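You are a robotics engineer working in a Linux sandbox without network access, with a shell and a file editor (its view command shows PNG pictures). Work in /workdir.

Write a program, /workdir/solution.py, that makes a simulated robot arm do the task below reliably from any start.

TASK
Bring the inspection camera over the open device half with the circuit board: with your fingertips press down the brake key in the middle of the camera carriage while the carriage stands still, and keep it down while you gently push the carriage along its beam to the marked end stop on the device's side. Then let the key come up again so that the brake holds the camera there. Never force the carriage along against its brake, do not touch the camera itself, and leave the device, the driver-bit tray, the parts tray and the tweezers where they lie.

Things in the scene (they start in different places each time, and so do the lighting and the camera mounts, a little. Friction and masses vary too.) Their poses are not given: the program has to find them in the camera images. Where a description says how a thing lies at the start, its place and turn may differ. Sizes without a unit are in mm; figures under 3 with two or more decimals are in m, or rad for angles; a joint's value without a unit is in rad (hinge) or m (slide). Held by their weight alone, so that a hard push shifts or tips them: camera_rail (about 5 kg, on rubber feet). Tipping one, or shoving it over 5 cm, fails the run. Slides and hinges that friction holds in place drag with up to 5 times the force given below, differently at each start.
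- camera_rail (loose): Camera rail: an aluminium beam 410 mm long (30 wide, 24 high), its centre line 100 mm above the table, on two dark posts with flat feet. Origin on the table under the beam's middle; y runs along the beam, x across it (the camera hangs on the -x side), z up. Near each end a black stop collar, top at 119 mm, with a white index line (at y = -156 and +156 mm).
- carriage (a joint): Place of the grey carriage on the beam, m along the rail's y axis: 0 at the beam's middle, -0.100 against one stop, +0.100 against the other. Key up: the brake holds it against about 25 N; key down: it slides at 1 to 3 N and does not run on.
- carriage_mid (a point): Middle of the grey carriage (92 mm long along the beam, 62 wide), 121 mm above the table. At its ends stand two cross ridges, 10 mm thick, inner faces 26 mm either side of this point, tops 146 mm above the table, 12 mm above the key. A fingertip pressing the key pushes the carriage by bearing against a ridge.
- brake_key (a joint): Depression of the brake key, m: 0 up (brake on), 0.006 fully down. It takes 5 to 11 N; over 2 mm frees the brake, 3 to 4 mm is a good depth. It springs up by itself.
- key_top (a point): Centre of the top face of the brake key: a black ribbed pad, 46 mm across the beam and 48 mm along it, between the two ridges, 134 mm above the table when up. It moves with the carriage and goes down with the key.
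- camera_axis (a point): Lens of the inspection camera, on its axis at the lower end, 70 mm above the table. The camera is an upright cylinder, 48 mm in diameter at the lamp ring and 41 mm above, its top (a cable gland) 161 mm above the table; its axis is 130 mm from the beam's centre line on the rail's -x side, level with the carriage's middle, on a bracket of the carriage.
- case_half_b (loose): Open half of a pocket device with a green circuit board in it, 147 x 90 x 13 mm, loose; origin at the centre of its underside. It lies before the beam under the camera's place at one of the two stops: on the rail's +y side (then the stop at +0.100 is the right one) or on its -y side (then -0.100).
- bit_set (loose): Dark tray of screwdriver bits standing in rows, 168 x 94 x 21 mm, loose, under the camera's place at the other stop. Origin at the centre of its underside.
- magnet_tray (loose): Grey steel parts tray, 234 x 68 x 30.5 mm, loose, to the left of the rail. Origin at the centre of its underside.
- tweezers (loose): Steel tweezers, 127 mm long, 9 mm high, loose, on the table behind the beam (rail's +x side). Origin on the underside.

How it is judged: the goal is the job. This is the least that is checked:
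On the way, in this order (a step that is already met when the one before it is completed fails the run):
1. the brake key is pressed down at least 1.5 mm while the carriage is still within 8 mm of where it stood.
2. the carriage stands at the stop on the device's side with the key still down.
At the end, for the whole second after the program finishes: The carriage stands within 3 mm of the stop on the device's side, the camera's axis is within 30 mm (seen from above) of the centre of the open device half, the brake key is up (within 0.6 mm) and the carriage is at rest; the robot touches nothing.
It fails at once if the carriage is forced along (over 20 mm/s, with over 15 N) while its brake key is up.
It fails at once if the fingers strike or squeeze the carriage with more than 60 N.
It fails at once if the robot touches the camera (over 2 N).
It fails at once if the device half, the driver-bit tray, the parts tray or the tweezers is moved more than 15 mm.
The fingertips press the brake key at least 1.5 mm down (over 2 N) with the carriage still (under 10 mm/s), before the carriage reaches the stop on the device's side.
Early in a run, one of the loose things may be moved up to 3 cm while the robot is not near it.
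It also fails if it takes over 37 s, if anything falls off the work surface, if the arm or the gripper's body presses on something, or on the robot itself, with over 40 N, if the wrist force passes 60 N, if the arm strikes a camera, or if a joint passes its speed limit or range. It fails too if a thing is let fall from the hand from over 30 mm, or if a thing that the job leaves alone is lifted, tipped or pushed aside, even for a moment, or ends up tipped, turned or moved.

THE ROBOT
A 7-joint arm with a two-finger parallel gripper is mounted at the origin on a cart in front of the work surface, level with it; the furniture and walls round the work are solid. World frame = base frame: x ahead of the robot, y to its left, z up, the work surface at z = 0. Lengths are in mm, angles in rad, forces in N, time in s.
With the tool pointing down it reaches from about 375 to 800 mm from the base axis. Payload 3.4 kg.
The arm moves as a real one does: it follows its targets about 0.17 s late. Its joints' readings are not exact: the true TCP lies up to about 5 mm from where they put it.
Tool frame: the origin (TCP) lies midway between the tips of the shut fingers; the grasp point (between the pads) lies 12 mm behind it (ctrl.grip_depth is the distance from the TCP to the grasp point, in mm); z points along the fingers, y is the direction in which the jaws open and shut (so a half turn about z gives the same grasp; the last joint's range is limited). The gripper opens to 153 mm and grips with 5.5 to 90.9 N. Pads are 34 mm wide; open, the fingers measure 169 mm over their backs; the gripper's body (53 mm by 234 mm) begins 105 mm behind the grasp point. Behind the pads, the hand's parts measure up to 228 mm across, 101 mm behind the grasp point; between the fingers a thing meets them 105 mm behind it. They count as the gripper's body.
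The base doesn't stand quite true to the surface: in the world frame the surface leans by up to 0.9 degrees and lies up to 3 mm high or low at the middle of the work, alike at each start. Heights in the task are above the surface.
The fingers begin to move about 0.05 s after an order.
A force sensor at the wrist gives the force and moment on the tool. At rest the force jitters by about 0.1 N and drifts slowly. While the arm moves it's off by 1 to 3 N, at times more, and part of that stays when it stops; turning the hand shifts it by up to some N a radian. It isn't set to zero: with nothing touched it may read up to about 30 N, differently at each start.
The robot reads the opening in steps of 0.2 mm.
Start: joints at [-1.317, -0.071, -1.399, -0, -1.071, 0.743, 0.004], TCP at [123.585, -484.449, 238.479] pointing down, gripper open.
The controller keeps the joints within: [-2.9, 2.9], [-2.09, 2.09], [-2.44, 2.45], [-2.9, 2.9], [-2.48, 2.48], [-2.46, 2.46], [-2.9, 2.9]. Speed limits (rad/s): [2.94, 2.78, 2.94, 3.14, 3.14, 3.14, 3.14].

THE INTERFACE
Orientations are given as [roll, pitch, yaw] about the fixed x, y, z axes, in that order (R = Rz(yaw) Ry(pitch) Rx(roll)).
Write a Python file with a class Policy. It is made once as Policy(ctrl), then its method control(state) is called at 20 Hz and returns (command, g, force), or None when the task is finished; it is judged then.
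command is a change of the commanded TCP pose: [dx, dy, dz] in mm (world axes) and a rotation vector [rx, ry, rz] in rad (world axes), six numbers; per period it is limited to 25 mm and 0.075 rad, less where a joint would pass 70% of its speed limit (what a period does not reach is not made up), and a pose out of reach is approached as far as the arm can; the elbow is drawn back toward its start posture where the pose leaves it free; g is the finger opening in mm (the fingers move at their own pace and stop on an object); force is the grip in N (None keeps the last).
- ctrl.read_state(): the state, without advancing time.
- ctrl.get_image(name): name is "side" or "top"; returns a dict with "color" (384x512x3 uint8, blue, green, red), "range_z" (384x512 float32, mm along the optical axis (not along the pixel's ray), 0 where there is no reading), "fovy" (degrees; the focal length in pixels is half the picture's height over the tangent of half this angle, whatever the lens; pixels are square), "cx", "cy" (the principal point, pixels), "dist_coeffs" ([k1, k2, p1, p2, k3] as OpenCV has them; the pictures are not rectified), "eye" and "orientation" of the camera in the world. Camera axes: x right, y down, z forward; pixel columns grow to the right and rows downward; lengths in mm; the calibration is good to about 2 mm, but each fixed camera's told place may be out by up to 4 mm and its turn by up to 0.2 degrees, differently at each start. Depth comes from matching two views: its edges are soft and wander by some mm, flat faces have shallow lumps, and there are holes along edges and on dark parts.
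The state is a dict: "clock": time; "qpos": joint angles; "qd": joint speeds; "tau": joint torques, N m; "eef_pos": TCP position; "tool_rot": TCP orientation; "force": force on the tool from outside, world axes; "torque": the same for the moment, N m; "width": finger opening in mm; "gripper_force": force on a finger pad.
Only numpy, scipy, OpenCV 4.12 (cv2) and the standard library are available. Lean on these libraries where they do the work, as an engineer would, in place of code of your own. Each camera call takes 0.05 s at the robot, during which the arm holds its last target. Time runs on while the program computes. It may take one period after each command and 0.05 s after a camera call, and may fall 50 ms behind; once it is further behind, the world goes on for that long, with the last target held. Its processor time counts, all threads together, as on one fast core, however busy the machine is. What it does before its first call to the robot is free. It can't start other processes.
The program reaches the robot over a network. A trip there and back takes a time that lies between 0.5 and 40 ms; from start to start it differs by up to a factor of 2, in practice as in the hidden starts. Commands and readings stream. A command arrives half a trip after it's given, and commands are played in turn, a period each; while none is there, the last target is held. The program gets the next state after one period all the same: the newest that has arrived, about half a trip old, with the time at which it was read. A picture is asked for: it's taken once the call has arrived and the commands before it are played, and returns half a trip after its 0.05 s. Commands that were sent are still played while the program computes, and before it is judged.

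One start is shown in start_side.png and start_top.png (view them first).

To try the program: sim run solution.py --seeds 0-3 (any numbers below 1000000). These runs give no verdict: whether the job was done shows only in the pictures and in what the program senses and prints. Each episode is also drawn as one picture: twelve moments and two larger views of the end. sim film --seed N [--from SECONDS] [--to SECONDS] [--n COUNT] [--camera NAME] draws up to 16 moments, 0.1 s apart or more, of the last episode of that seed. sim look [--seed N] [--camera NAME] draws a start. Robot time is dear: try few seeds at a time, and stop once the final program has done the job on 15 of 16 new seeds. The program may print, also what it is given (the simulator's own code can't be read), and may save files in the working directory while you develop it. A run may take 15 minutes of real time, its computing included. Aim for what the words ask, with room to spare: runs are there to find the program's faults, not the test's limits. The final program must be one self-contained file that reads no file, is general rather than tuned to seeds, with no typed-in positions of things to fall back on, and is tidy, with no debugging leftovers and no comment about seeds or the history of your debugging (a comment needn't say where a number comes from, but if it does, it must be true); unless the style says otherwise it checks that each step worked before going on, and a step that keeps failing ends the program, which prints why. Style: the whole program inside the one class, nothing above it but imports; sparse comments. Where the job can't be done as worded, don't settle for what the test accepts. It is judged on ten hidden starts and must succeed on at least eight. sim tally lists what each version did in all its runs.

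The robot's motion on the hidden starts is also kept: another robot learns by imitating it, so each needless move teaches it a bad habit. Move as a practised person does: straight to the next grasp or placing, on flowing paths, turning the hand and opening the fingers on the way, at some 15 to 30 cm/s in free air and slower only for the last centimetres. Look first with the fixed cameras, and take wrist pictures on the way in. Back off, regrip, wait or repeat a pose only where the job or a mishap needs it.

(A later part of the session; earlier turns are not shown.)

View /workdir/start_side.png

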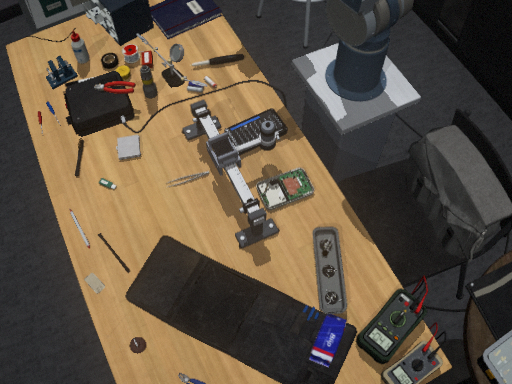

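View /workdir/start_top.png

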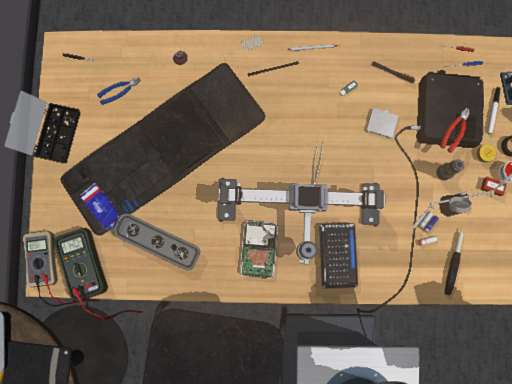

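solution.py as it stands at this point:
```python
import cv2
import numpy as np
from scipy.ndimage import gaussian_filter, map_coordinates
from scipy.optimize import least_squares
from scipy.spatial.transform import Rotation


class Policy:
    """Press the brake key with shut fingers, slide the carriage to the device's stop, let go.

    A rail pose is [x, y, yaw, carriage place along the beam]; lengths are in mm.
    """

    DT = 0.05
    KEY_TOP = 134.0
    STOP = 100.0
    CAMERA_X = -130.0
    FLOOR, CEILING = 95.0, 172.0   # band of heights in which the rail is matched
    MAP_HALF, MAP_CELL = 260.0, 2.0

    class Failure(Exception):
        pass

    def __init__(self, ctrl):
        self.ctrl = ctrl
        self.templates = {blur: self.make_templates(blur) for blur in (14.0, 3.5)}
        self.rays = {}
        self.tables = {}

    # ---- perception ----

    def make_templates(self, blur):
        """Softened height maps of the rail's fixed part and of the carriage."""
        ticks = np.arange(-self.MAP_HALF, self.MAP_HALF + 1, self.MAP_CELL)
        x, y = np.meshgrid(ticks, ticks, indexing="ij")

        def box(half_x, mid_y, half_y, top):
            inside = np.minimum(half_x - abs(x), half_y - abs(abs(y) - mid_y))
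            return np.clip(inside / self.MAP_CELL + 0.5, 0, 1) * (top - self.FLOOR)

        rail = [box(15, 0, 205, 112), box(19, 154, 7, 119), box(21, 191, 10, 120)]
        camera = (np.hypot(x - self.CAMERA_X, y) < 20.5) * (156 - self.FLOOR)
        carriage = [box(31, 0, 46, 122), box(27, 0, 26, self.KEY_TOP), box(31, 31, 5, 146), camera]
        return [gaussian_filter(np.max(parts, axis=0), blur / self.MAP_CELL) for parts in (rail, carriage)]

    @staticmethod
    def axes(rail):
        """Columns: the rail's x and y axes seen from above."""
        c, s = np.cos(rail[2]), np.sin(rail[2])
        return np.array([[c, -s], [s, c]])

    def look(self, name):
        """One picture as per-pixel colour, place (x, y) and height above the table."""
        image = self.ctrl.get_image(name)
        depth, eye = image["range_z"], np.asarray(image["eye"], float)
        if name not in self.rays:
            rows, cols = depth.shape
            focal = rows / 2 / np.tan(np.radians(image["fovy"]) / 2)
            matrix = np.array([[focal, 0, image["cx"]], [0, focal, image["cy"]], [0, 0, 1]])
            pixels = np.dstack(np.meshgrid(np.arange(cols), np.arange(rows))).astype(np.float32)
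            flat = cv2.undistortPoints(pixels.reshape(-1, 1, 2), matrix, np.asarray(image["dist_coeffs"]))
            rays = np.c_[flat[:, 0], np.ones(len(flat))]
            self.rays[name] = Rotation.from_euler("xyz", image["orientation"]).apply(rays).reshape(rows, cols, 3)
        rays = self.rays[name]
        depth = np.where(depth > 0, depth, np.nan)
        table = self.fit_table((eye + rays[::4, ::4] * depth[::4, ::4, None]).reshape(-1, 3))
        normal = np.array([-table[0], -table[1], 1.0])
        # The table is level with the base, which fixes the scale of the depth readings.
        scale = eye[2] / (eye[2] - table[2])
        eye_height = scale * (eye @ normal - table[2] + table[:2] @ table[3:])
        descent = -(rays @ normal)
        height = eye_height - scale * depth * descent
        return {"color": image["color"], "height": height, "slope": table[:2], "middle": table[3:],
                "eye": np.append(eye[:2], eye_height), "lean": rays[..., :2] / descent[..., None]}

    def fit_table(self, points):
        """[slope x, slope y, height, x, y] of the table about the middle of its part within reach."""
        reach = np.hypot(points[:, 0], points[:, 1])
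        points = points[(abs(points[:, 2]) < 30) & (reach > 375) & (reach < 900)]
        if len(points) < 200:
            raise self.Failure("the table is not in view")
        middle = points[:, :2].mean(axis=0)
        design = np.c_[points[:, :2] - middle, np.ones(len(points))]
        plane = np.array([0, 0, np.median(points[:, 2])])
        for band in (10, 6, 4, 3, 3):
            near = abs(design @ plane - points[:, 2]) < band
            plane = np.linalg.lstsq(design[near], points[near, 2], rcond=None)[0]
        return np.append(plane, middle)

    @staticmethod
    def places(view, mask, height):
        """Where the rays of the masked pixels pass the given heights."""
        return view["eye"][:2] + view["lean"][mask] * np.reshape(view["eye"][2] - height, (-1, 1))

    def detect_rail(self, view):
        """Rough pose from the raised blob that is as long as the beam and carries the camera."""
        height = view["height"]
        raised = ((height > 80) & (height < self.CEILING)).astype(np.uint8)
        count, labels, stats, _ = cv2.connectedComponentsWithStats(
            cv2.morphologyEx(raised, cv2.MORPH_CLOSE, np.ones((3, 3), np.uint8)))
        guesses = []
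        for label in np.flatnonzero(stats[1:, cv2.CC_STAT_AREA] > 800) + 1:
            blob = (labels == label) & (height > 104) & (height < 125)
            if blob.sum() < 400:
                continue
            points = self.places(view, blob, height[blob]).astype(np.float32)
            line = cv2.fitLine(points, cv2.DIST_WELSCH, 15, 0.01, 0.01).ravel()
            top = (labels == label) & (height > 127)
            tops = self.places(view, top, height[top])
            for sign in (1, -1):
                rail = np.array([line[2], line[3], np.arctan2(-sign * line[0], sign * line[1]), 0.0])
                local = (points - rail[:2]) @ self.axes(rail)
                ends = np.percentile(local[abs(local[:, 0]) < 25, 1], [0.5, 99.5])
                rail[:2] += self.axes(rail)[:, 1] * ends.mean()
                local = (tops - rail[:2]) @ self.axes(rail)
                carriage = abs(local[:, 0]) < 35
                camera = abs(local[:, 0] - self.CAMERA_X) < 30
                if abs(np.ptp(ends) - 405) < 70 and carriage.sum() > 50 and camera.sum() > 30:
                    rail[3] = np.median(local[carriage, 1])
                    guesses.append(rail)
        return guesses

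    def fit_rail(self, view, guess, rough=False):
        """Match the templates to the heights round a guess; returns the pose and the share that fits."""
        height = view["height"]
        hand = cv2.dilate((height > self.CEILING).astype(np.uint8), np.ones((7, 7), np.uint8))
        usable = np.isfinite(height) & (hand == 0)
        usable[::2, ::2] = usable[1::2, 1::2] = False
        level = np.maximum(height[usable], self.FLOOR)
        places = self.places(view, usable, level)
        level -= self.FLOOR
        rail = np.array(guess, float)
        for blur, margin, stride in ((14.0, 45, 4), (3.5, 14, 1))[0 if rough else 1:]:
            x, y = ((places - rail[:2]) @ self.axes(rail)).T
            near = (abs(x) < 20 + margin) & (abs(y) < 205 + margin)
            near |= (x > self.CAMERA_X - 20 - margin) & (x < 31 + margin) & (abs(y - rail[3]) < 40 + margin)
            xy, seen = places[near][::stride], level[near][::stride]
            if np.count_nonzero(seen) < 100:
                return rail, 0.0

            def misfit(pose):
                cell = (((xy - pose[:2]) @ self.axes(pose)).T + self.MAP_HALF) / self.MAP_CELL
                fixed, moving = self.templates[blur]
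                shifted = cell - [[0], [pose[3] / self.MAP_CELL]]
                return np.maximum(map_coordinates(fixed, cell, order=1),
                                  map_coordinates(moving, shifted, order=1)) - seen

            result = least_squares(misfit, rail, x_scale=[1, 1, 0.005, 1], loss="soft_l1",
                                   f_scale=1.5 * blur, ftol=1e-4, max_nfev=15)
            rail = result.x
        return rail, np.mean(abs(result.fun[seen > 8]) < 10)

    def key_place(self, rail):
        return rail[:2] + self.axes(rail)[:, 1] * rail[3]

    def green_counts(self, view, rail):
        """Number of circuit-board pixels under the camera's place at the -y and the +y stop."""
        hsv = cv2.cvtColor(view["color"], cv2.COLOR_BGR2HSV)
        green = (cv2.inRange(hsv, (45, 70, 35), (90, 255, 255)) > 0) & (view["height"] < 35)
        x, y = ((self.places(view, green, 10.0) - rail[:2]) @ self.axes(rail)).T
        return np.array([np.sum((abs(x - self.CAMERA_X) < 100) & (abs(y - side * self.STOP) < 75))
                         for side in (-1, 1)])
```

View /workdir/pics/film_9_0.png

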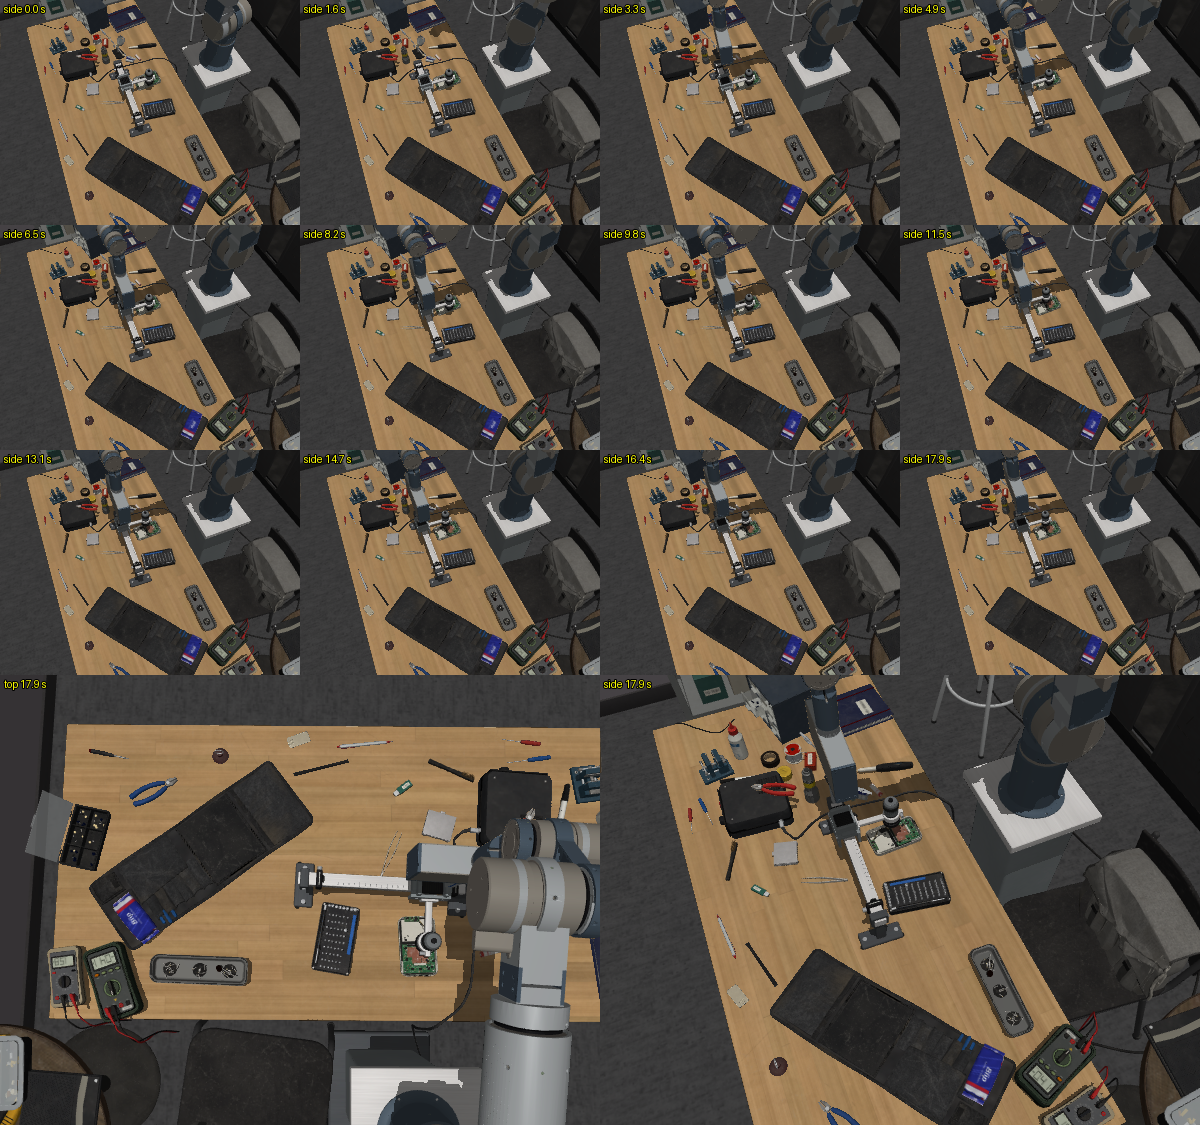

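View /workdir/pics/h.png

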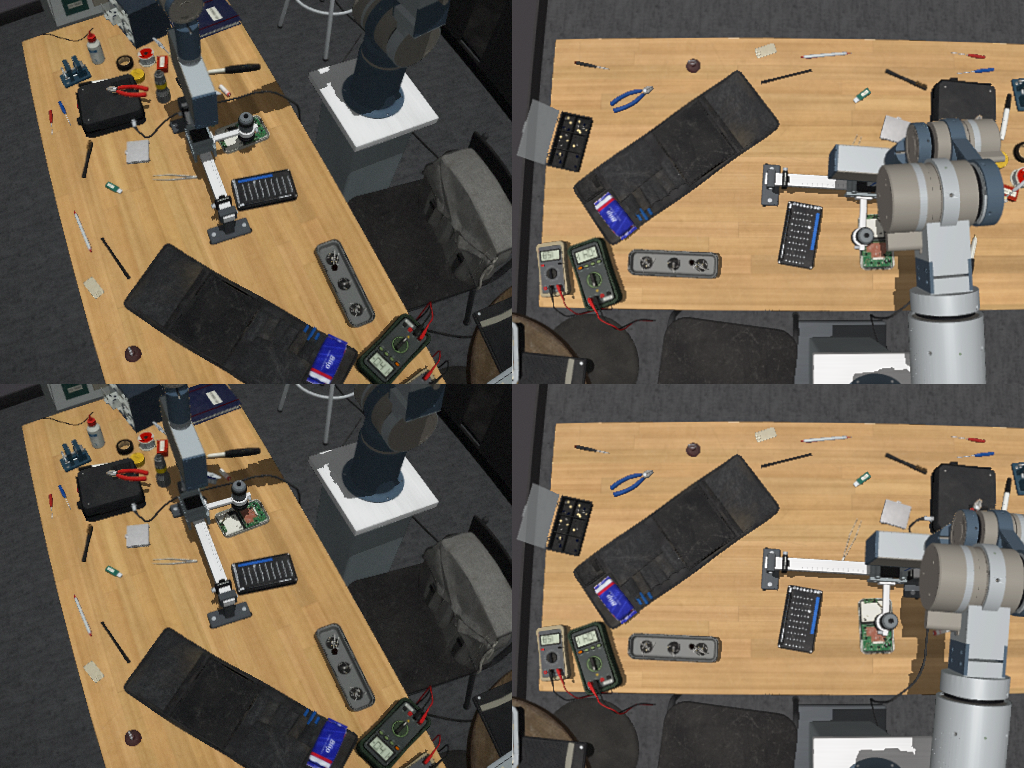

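```bash
cd /workdir; cat > solution.py <<'E'
import cv2
import numpy as np
from scipy.interpolate import BPoly
from scipy.ndimage import gaussian_filter, map_coordinates
from scipy.optimize import least_squares
from scipy.spatial.transform import Rotation


class Policy:
    """Press the brake key with shut fingers, slide the carriage to the device's stop, let go.

    A rail pose is [x, y, yaw, carriage's place along the beam]. Units: mm, rad, N, s.
    """

    DT = 0.05
    UP = np.array([0.0, 0.0, 1.0])
    KEY_TOP, STOP, CAMERA_X = 134.0, 100.0, -130.0
    FLOOR, CEILING = 95.0, 172.0  # band of heights in which the rail is matched
    MAP_HALF, MAP_CELL = 260.0, 2.0
    COARSE, FINE = 14.0, 3.5  # blur of the templates
    HOVER, KEY_DEPTH, KEY_STIFFNESS = 38.0, 3.7, 2.4
    FREE_SPEED, SLIDE_SPEED, CREEP_SPEED = 280.0, 70.0, 12.0
    SLIP = 26.0  # farthest the fingertips may slip on the key before a ridge takes them
    FIRM_PUSH = 19.0  # more than a freed carriage ever drags
    GRIP = 40.0

    class Failure(Exception):
        pass

    def __init__(self, ctrl):
        self.ctrl = ctrl
        self.templates = {blur: self.make_templates(blur) for blur in (self.COARSE, self.FINE)}
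        self.rays = {}
        self.steps = self.run()

    def control(self, state):
        self.state = state
        try:
            return next(self.steps, None)
        except self.Failure as failure:
            print(f"Giving up: {failure}")
            return None

    # ---- the job ----

    def run(self):
        self.target = self.tip()
        self.turn = Rotation.from_euler("xyz", self.state["tool_rot"])
        self.survey()
        yield from self.fly_to_key()
        self.track_rail()
        for attempt in range(3):
            try:
                yield from self.press_key()
                yield from self.slide_to_stop()
                trouble = None
            except self.Failure as failure:
                trouble = str(failure)
            yield from self.let_go()
            self.track_rail(carriage_moved=True)
            short = self.STOP - self.side * self.rail[3]
            if trouble is None and short < 7:
                print("The carriage stands at the device's stop and the key is released.")
                return
            trouble = trouble or f"the carriage stands {short:.0f} mm short of the stop"
            print(f"Attempt {attempt + 1}: {trouble}")
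            if self.state["clock"] > 26:
                break
        raise self.Failure(trouble)

    def fly_to_key(self):
        goal = self.key_top() + self.HOVER * self.UP
        bend = self.target + (goal - self.target) / 3
        bend[:2] *= max(1.0, 470 / np.hypot(*bend[:2]))  # keep clear of the inner limit of reach
        bend[2] = self.target[2]
        yield from self.sweep([bend, goal + 85 * self.UP, goal], self.FREE_SPEED, last=60.0, align=True)

    def press_key(self):
        key = self.key_top()
        above = np.append(key[:2], self.target[2])
        forces = []

        def descent():
            yield from self.sweep([above, above, key + 8 * self.UP], 100.0, first=60.0,
                                  last=self.CREEP_SPEED, align=True)
            while self.target[2] > key[2] - 16:
                yield self.go(self.target - self.CREEP_SPEED * self.DT * self.UP)

        for command in descent():
            yield command
            if self.tip()[2] > key[2] + 16 or len(forces) < 3:
                forces.append(self.state["force"])
                self.bias = np.median(forces[-7:], axis=0)
            elif self.force()[2] > 2.5:
                break
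        else:
            raise self.Failure("the fingertips found no key")

        self.key_level = self.tip()[2] + min(self.force()[2] / self.KEY_STIFFNESS, 1.8)
        for _ in range(20):
            yield self.go(np.append(self.target[:2], self.key_level - self.KEY_DEPTH))
            depth, load = self.key_level - self.tip()[2], self.force()[2]
            if load > 18:
                raise self.Failure("the fingertips landed on something rigid")
            if depth > self.KEY_DEPTH - 0.6 and load > 4:
                self.key_load = load * self.KEY_DEPTH / depth
                return
        raise self.Failure("the key did not go down")

    def slide_to_stop(self):
        way = self.way()
        travel = self.STOP - self.side * self.rail[3]
        start = np.append(self.target[:2], self.key_level - self.KEY_DEPTH)
        sent = speed = trim = 0.0
        drags, strained, eased = [], 0, 0
        while strained < 2:
            braking = np.sqrt(self.CREEP_SPEED ** 2 + 2 * 150 * max(travel - 7 - sent, 0))
            speed = min(speed + 200 * self.DT, self.SLIDE_SPEED, braking)
            sent += speed * self.DT
            yield self.go(start + sent * way + trim * self.UP)

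            done, push, load = (self.tip() - start) @ way, -self.force() @ way, self.force()[2]
            trim = np.clip(trim + 0.015 * (load - self.key_load), -1.0, 1.0)
            limit = self.FIRM_PUSH
            if done < travel - 6:
                limit += 5
                if done > self.SLIP:
                    drags.append(push)
            elif len(drags) >= 3:
                limit = min(limit, np.median(drags[-5:]) + 4.5)
            strained = strained + 1 if push > limit else 0
            eased = eased + 1 if load < 2 and push < 5 else 0
            if eased > 3:
                raise self.Failure("the fingertips lost the key")
            if done > travel + self.SLIP + 12:
                raise self.Failure("no stop was felt")

        # The arm trails its target: ease the push and let it come to rest against the stop.
        rest = self.target - 1.5 * way
        for _ in range(4):
            yield self.go(rest)
        if done < travel - 10:
            raise self.Failure("the carriage jammed before the stop")

    def let_go(self):
        """Leave only a light push along the beam while the key comes up, then rise clear."""
        way = self.way()
        lead = (self.target - self.tip()) @ way
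        light = self.target - max(lead - 0.6, 0.0) * way
        for _ in range(2):
            yield self.go(light)
        clear = np.append(light[:2], self.key_top()[2] + self.HOVER + 20)
        yield from self.sweep([clear], 150.0, acceleration=250.0)
        for _ in range(20):
            if self.tip()[2] > clear[2] - 8:
                return
            yield self.go(clear)
        raise self.Failure("the hand did not come clear of the carriage")

    # ---- motion ----

    def tip(self):
        return np.array(self.state["eef_pos"], float)

    def force(self):
        return np.asarray(self.state["force"]) - self.bias

    def go(self, target, turn=None):
        """The command that takes the commanded pose to the given one, fingers shut."""
        turn = self.turn if turn is None else turn
        command = np.append(target - self.target, (turn * self.turn.inv()).as_rotvec())
        self.target, self.turn = np.array(target), turn
        return command, 0.0, self.GRIP

    def sweep(self, points, top, first=0.0, last=0.0, acceleration=450.0, align=False):
        """Follow a Bezier curve at up to the top speed; align turns the jaws along the beam."""
        path = BPoly(np.array([self.target, *points])[:, None], [0, 1])(np.linspace(0, 1, 200))
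        arc = np.append(0, np.cumsum(np.linalg.norm(np.diff(path, axis=0), axis=1)))
        begin = self.turn
        end = Rotation.from_euler("xyz", [np.pi, 0, np.pi + self.rail[2]]) if align else begin
        swing = (end * begin.inv()).as_rotvec()
        gone, speed = 0.0, first
        while gone < arc[-1]:
            step = acceleration * self.DT
            braking = np.sqrt((last + step / 2) ** 2 + 2 * acceleration * (arc[-1] - gone)) - step / 2
            speed = max(min(speed + step, top, braking), self.CREEP_SPEED)
            gone = min(gone + speed * self.DT, arc[-1])
            share = np.sin(np.pi / 2 * gone / arc[-1]) ** 2
            place = np.array([np.interp(gone, arc, column) for column in path.T])
            yield self.go(place, Rotation.from_rotvec(share * swing) * begin)

    # ---- the rail ----

    @staticmethod
    def axes(rail):
        """Columns: the rail's x and y axes seen from above."""
        c, s = np.cos(rail[2]), np.sin(rail[2])
        return np.array([[c, -s], [s, c]])

    def key_place(self, rail):
        return rail[:2] + self.axes(rail)[:, 1] * rail[3]

    def key_top(self):
        place = self.key_place(self.rail)
        return np.append(place, self.KEY_TOP + self.slope @ (place - self.middle))

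    def way(self):
        """Direction along the beam toward the device's stop."""
        along = self.side * self.axes(self.rail)[:, 1]
        return np.append(along, self.slope @ along)

    def survey(self):
        """Find the rail and the device's side with both cameras."""
        for _ in range(3):
            views = [self.look("top"), self.look("side")]
            guesses = self.detect_rail(views[0]) or self.detect_rail(views[1])
            trouble = "the rail was not found"
            for guess in guesses:
                poses, matches = zip(*(self.fit_rail(view, guess) for view in views))
                if min(matches) < 0.6 or np.linalg.norm(self.key_place(poses[0]) - self.key_place(poses[1])) > 22:
                    continue
                self.rail, self.side_pose = np.mean(poses, axis=0), poses[1]
                green = sum(self.green_counts(view, self.rail) for view in views)
                if green.max() < 40 + 3 * green.min():
                    trouble = "the circuit board was not found at either stop"
                    continue
                self.side = 1 if green[1] > green[0] else -1
                self.slope = np.mean([view["slope"] for view in views], axis=0)
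                self.middle = np.mean([view["middle"] for view in views], axis=0)
                return
        raise self.Failure(trouble)

    def track_rail(self, carriage_moved=False):
        """Update the pose from the side camera, which sees the rail past the hand."""
        guess = self.side_pose.copy()
        if carriage_moved:
            guess[3] = (self.tip()[:2] - self.rail[:2]) @ self.axes(self.rail)[:, 1]
            guess[3] = np.clip(guess[3], -self.STOP, self.STOP)
        for _ in range(3):
            pose, match = self.fit_rail(self.look("side"), guess)
            if match > 0.6:
                break
        else:
            raise self.Failure("the rail was lost from view")
        shift = self.key_place(pose) - self.key_place(self.side_pose)
        if carriage_moved or np.linalg.norm(shift) > 4 or abs(pose[2] - self.side_pose[2]) > 0.025:
            key = self.key_place(self.rail) + shift
            self.rail[2] = pose[2]
            if carriage_moved:
                self.rail[3] = pose[3]
            self.rail[:2] += key - self.key_place(self.rail)
            self.side_pose = pose

    # ---- pictures ----

E
python3 - <<'E'
p=open('/workdir/percep.py').read()
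b=p[p.index('    def make_templates'):]
def cut(b,a,z): 
    i=b.index(a); j=b.index(z,i); return b[:i]+b[j:]
b=cut(b,'    @staticmethod\n    def axes','    def look')
b=cut(b,'    def key_place','    def green_counts')
b=b.replace("def fit_rail(self, view, guess, rough=False)","def fit_rail(self, view, guess)").replace("((14.0, 45, 4), (3.5, 14, 1))[0 if rough else 1:]","((self.COARSE, 45, 4), (self.FINE, 14, 1))").replace("count, labels","_, labels")
open('/workdir/solution.py','a').write(b)
E
cat > devtail.py <<'E'

_P=Policy
class Policy(_P):
    def __init__(s,c):
        super().__init__(c); s.log=[]; s.tag=''; s.fits=[]
    def control(s,st):
        import pickle
        c=super().control(st)
        g=s.steps.gi_yieldfrom
        s.log.append((g.__name__ if g else '',st,s.target.copy()))
        if c is None:
            name='/workdir/logs/%d_%d.pkl'%tuple(s.rail0[:2])
            pickle.dump((s.log,s.rail0,s.rail1,s.side,s.bias,s.key_level,s.key_load,s.kt,s.slope),open(name,'wb'))
            print(name,'side',s.side)
            for f in s.fits: print(f)
        return c
    def fit_rail(s,v,g):
        r,q=super().fit_rail(v,g); s.fits.append('%s key %s %.2f'%((r*[1,1,57.3,1]).round(1),s.key_place(r).round(1),q)); return r,q
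    def survey(s):
        super().survey(); s.rail0=s.rail.copy()
    def track_rail(s,carriage_moved=False):
        super().track_rail(carriage_moved)
        if not carriage_moved: s.rail1=s.rail.copy(); s.kt=s.key_top()
E
cat > an.py <<'E'
import pickle,sys,numpy as np,cv2,glob,os
np.set_printoptions(precision=1,suppress=True,linewidth=200)
fs=sorted(glob.glob('logs/*.pkl'),key=os.path.getmtime)[-int(sys.argv[1]):]
T=[]
for f in fs:
    log,r0,rail,side,bias,kl,kload,kt,slope=pickle.load(open(f,'rb'))
    c,s=np.cos(rail[2]),np.sin(rail[2]);R=np.array([[c,-s*side,0],[s,c*side,0],[0,0,1]]);o=np.r_[rail[:2],0]
    tag=np.array([l[0] for l in log]);t=np.array([l[1]['clock'] for l in log]);W=np.array([l[1]['eef_pos'] for l in log]);P=(W-o)@R;F=(np.array([l[1]['force'] for l in log])-bias)@R
    dep=kl+(W[:,:2]-kt[:2])@slope-W[:,2];sl=tag=='slide_to_stop'
    if not sl.any(): print(f,'no slide');continue
    e=np.flatnonzero(sl)[-1]
    print(f,'shift',(rail-r0)*[1,1,57.3,1],'L %.0f dz %.1f load %.1f depth %.1f..%.1f Fz %.1f..%.1f drag %.1f peak %.1f Fx %.1f tipstop %.1f back %.2f T %.1f'%(100-side*rail[3],kl-kt[2],kload,dep[sl].min(),dep[sl].max(),F[sl,2].min(),F[sl,2].max(),-np.median(F[sl,1]),-F[:,1].min(),abs(F[sl,0]).max(),P[e,1],P[e:e+9,1].max()-P[e+8:e+11,1].min(),t[-1]))
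    im=np.full((300,640,3),255,np.uint8);X=t/max(t[-1],11)*640
    for y in range(0,30,5): cv2.line(im,(0,260-y*9),(640,260-y*9),(220,)*3)
    v=np.r_[0,np.linalg.norm(np.diff(W,axis=0),axis=1)/np.maximum(np.diff(t),.01)]
    for y,col in((-F[:,1],(0,0,255)),(F[:,2],(255,0,0)),(np.clip(dep,-3,9),(0,150,0)),(v/10,(0,0,0))):
        cv2.polylines(im,[np.c_[X,260-9*y].astype(np.int32)],False,col,1,cv2.LINE_AA)
    cv2.putText(im,f,(300,15),0,.5,(0,0,0));T.append(im)
while len(T)%2:T.append(T[0]*0)
cv2.imwrite('pics/plot.png',np.vstack([np.hstack(T[i:i+2]) for i in range(0,len(T),2)]))
E
mkdir -p logs; cat solution.py devtail.py > dev.py; sim run dev.py --seeds 1-4; python3 an.py 4
```

View /workdir/pics/plot.png

```text
seed 1: stopped at 14.38 s: the program stopped with an error, or used up its computing time (14.38 s)
  peaks (forces smoothed over 0.04 s; joint_speed as a share of its limit): {'wrist_N': 7.75, 'joint_speed': 0.23}
  printed:
    Traceback (most recent call last):
      File "/workdir/dev.py", line 390, in control
        pickle.dump((s.log,s.rail0,s.rail1,s.side,s.bias,s.key_level,s.key_load,s.kt,s.slope),open(name,'wb'))
                                                                     ^^^^^^^^^^
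    AttributeError: 'Policy' object has no attribute 'key_load'. Did you mean: 'key_top'?
    Attempt 1: the key did not go down
    Attempt 2: the key did not go down
    Attempt 3: the key did not go down
    Giving up: the key did not go down
seed 2: stopped at 14.73 s: the program stopped with an error, or used up its computing time (14.73 s)
  peaks (forces smoothed over 0.04 s; joint_speed as a share of its limit): {'wrist_N': 8.29, 'joint_speed': 0.23}
  printed:
    Traceback (most recent call last):
      File "/workdir/dev.py", line 390, in control
        pickle.dump((s.log,s.rail0,s.rail1,s.side,s.bias,s.key_level,s.key_load,s.kt,s.slope),open(name,'wb'))
                                                                     ^^^^^^^^^^
    AttributeError: 'Policy' object has no attribute 'key_load'. Did you mean: 'key_top'?
    Attempt 1: the key did not go down
    Attempt 2: the key did not go down
    Attempt 3: the key did not go down
    Giving up: the key did not go down
seed 3: stopped at 14.68 s: the program stopped with an error, or used up its computing time (14.68 s)
  peaks (forces smoothed over 0.04 s; joint_speed as a share of its limit): {'wrist_N': 8.1, 'joint_speed': 0.23}
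  printed:
    Traceback (most recent call last):
      File "/workdir/dev.py", line 390, in control
        pickle.dump((s.log,s.rail0,s.rail1,s.side,s.bias,s.key_level,s.key_load,s.kt,s.slope),open(name,'wb'))
                                                                     ^^^^^^^^^^
    AttributeError: 'Policy' object has no attribute 'key_load'. Did you mean: 'key_top'?
    Attempt 1: the key did not go down
    Attempt 2: the key did not go down
    Attempt 3: the key did not go down
    Giving up: the key did not go down
seed 4: stopped at 14.83 s: the program stopped with an error, or used up its computing time (14.83 s)
  peaks (forces smoothed over 0.04 s; joint_speed as a share of its limit): {'wrist_N': 8.0, 'joint_speed': 0.23}
  printed:
    Traceback (most recent call last):
      File "/workdir/dev.py", line 390, in control
        pickle.dump((s.log,s.rail0,s.rail1,s.side,s.bias,s.key_level,s.key_load,s.kt,s.slope),open(name,'wb'))
                                                                     ^^^^^^^^^^
    AttributeError: 'Policy' object has no attribute 'key_load'. Did you mean: 'key_top'?
    Attempt 1: the key did not go down
    Attempt 2: the key did not go down
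    Attempt 3: the key did not go down
    Giving up: the key did not go down
seed 1 drawn, picture: /workdir/pics/film_13_1.png
seed 2 drawn, picture: /workdir/pics/film_13_2.png
seed 3 drawn, picture: /workdir/pics/film_13_3.png
seed 4 drawn, picture: /workdir/pics/film_13_4.png
4 run
Traceback (most recent call last):
  File "/workdir/an.py", line 20, in <module>
    cv2.imwrite('pics/plot.png',np.vstack([np.hstack(T[i:i+2]) for i in range(0,len(T),2)]))
                                ~~~~~~~~~^^^^^^^^^^^^^^^^^^^^^^^^^^^^^^^^^^^^^^^^^^^^^^^^^^
ValueError: need at least one array to concatenate
```

```text
The path /workdir/pics/plot.png does not exist. Please provide a valid path.
```

```bash
cd /workdir; python3 - <<'E'
s=open('solution.py').read()
s=s.replace("""        for _ in range(20):
            yield self.go(np.append(self.target[:2], self.key_level - self.KEY_DEPTH))
""","""        for extra in np.linspace(0.0, 1.5, 25):
            yield self.go(np.append(self.target[:2], self.key_level - self.KEY_DEPTH - self.ARM_GIVE - extra))
""")
s=s.replace("start = np.append(self.target[:2], self.key_level - self.KEY_DEPTH)","start = np.append(self.target[:2], self.key_level - self.KEY_DEPTH - self.ARM_GIVE)")
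s=s.replace("    FREE_SPEED,","    ARM_GIVE = 0.5  # how far the arm yields to the key's spring\n    FREE_SPEED,",1)
open('solution.py','w').write(s)
E
sed -i 's/s.fits=\[\]/s.fits=[]; s.key_load=0/' devtail.py
cat solution.py devtail.py > dev.py; sim run dev.py --seeds 1; python3 an.py 1
```

View /workdir/pics/plot.png

```text
seed 1: ran (12.2 s)
  peaks (forces smoothed over 0.04 s; joint_speed as a share of its limit): {'wrist_N': 18.7, 'joint_speed': 0.23}
  printed:
    The carriage stands at the device's stop and the key is released.
    /workdir/logs/558_100.pkl side -1
    [558.  105.6   7.5  25.4] key [554.7 130.8] 0.91
    [558.5  96.3   6.9  26.5] key [555.4 122.6] 0.84
    [559.7  98.    7.3  24.5] key [556.6 122.3] 0.83
    [557.7  96.8   6.1 -98.5] key [568.1  -1.1] 0.83
seed 1 drawn, picture: /workdir/pics/film_14_1.png
1 run
logs/558_100.pkl shift [0. 0. 0. 0.] L 126 dz -0.2 load 9.2 depth 3.2..4.0 Fz 8.1..10.8 drag 5.4 peak 16.3 Fx 5.2 tipstop 117.9 back 0.29 T 10.8
```

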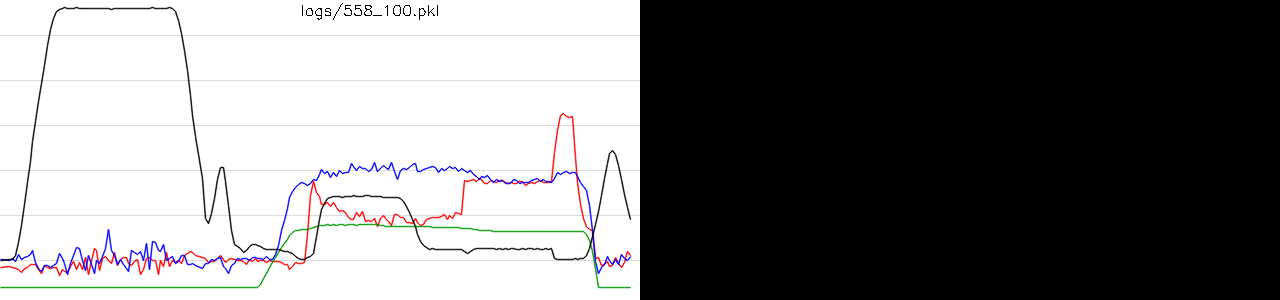

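```bash
cd /workdir; python3 - <<'E'
s=open('solution.py').read()
s=s.replace("goal = self.key_top() + self.HOVER","goal = self.landing() + self.HOVER")
s=s.replace("        key = self.key_top()\n","        key = self.landing()\n")
s=s.replace("self.key_top()[2] + self.HOVER","self.landing()[2] + self.HOVER")
s=s.replace("""    def key_top(self):
        place = self.key_place(self.rail)
""","""    def landing(self):
        \"\"\"The spot on the key's top to press, a little toward the ridge that leads.\"\"\"
        place = self.key_place(self.rail) + self.LEAD * self.way()[:2]
""")
s=s.replace("    SLIP = 26.0 ","    LEAD = 5.0\n    SLIP = 21.0 ")
s=s.replace("100.0, first=60.0,","70.0, first=70.0,").replace("last=60.0","last=70.0").replace("drags[-5:]) + 4.5","drags[-5:]) + 3.5")
open('solution.py','w').write(s)
E
sed -i 's/key_top/landing/' devtail.py
cat solution.py devtail.py > dev.py; sim run dev.py --seeds 2-7; python3 an.py 6
```

View /workdir/pics/plot.png

```text
seed 2: ran (10.7 s)
  peaks (forces smoothed over 0.04 s; joint_speed as a share of its limit): {'wrist_N': 14.64, 'joint_speed': 0.23}
  printed:
    The carriage stands at the device's stop and the key is released.
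    /workdir/logs/552_170.pkl side -1
    [550.4 170.2  14.7  12.7] key [547.2 182.5] 0.94
    [554.1 171.8  14.7  19.5] key [549.1 190.6] 0.86
    [553.3 171.5  14.5  16.7] key [549.1 187.6] 0.87
    [554.1 170.2  14.6 -96. ] key [578.2  77.3] 0.84
seed 3: ran (11.35 s)
  peaks (forces smoothed over 0.04 s; joint_speed as a share of its limit): {'wrist_N': 18.21, 'joint_speed': 0.23}
  printed:
    The carriage stands at the device's stop and the key is released.
    /workdir/logs/562_161.pkl side -1
    [563.2 163.9  27.7   5.8] key [560.5 169.1] 0.90
    [561.3 160.   27.4  10.9] key [556.3 169.7] 0.87
    [560.  161.1  28.1   9.7] key [555.4 169.7] 0.87
    [560.7 158.8  28.1 -97.5] key [606.6  72.8] 0.86
seed 4: ran (10.8 s)
  peaks (forces smoothed over 0.04 s; joint_speed as a share of its limit): {'wrist_N': 13.51, 'joint_speed': 0.23}
  printed:
    The carriage stands at the device's stop and the key is released.
    /workdir/logs/575_150.pkl side -1
    [572.9 153.   -5.   26.2] key [575.2 179. ] 0.91
    [577.8 147.8  -3.   29.4] key [579.3 177.2] 0.83
    [576.8 149.1  -3.5  29.8] key [578.6 178.9] 0.80
    [575.4 148.3  -5.  -96.9] key [566.9  51.7] 0.82
seed 5: ran (11.15 s)
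  peaks (forces smoothed over 0.04 s; joint_speed as a share of its limit): {'wrist_N': 13.78, 'joint_speed': 0.24}
  printed:
    The carriage stands at the device's stop and the key is released.
    /workdir/logs/535_243.pkl side -1
    [536.5 244.8  20.2  28.2] key [526.8 271.3] 0.89
    [535.4 243.   21.   29.8] key [524.7 270.8] 0.84
    [535.3 242.8  20.4  32.3] key [524.  273.1] 0.91
    [535.6 241.1  20.4 -99.6] key [570.4 147.8] 0.88
seed 6: ran (11.03 s)
  peaks (forces smoothed over 0.04 s; joint_speed as a share of its limit): {'wrist_N': 17.37, 'joint_speed': 0.24}
  printed:
    The carriage stands at the device's stop and the key is released.
    /workdir/logs/548_174.pkl side 1
    [548.5 172.1  27.1  43.2] key [528.9 210.6] 0.92
    [548.7 176.4  27.7  46. ] key [527.3 217.1] 0.88
    [549.7 175.5  28.   45.7] key [528.3 215.9] 0.93
    [548.4 175.8  27.9 103.8] key [499.8 267.5] 0.92
seed 7: ran (11.35 s)
  peaks (forces smoothed over 0.04 s; joint_speed as a share of its limit): {'wrist_N': 18.35, 'joint_speed': 0.22}
  printed:
    The carriage stands at the device's stop and the key is released.
    /workdir/logs/585_76.pkl side -1
    [588.3  78.9 -17.7  -5.8] key [586.5  73.4] 0.88
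    [583.4  73.1 -18.   -1.8] key [582.8  71.4] 0.85
    [584.8  75.1 -18.4  -6.1] key [582.9  69.4] 0.82
    [582.9  74.3 -18.1 -98.6] key [552.3 -19.5] 0.83
seed 2 drawn, picture: /workdir/pics/film_20_2.png
seed 3 drawn, picture: /workdir/pics/film_20_3.png
seed 4 drawn, picture: /workdir/pics/film_20_4.png
seed 5 drawn, picture: /workdir/pics/film_20_5.png
seed 6 drawn, picture: /workdir/pics/film_20_6.png
seed 7 drawn, picture: /workdir/pics/film_20_7.png
6 run
logs/575_150.pkl shift [0. 0. 0. 0.] L 128 dz -0.7 load 9.2 depth 3.2..3.7 Fz 7.9..10.8 drag 3.3 peak 7.6 Fx 6.1 tipstop 104.3 back 0.21 T 9.4
logs/562_161.pkl shift [0. 0. 0. 0.] L 108 dz -0.8 load 9.0 depth 3.2..3.9 Fz 7.8..10.4 drag 6.0 peak 15.0 Fx 3.0 tipstop 113.1 back 0.23 T 10.0
logs/552_170.pkl shift [0. 0. 0. 0.] L 116 dz -0.9 load 9.4 depth 3.1..3.8 Fz 7.9..10.6 drag 1.2 peak 10.0 Fx 3.9 tipstop 104.2 back 0.25 T 9.3
logs/535_243.pkl shift [0. 0. 0. 0.] L 129 dz -1.2 load 9.2 depth 3.2..3.8 Fz 8.0..10.6 drag 3.8 peak 9.8 Fx 4.2 tipstop 104.4 back 0.24 T 9.8
logs/548_174.pkl shift [0. 0. 0. 0.] L 55 dz -0.6 load 9.1 depth 3.1..3.7 Fz 7.7..10.0 drag 6.1 peak 14.9 Fx 2.8 tipstop 117.3 back 0.20 T 9.7
logs/585_76.pkl shift [0. 0. 0. 0.] L 96 dz -0.5 load 9.0 depth 2.8..3.7 Fz 7.3..11.7 drag 9.1 peak 16.5 Fx 3.6 tipstop 117.8 back 0.22 T 10.0
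```

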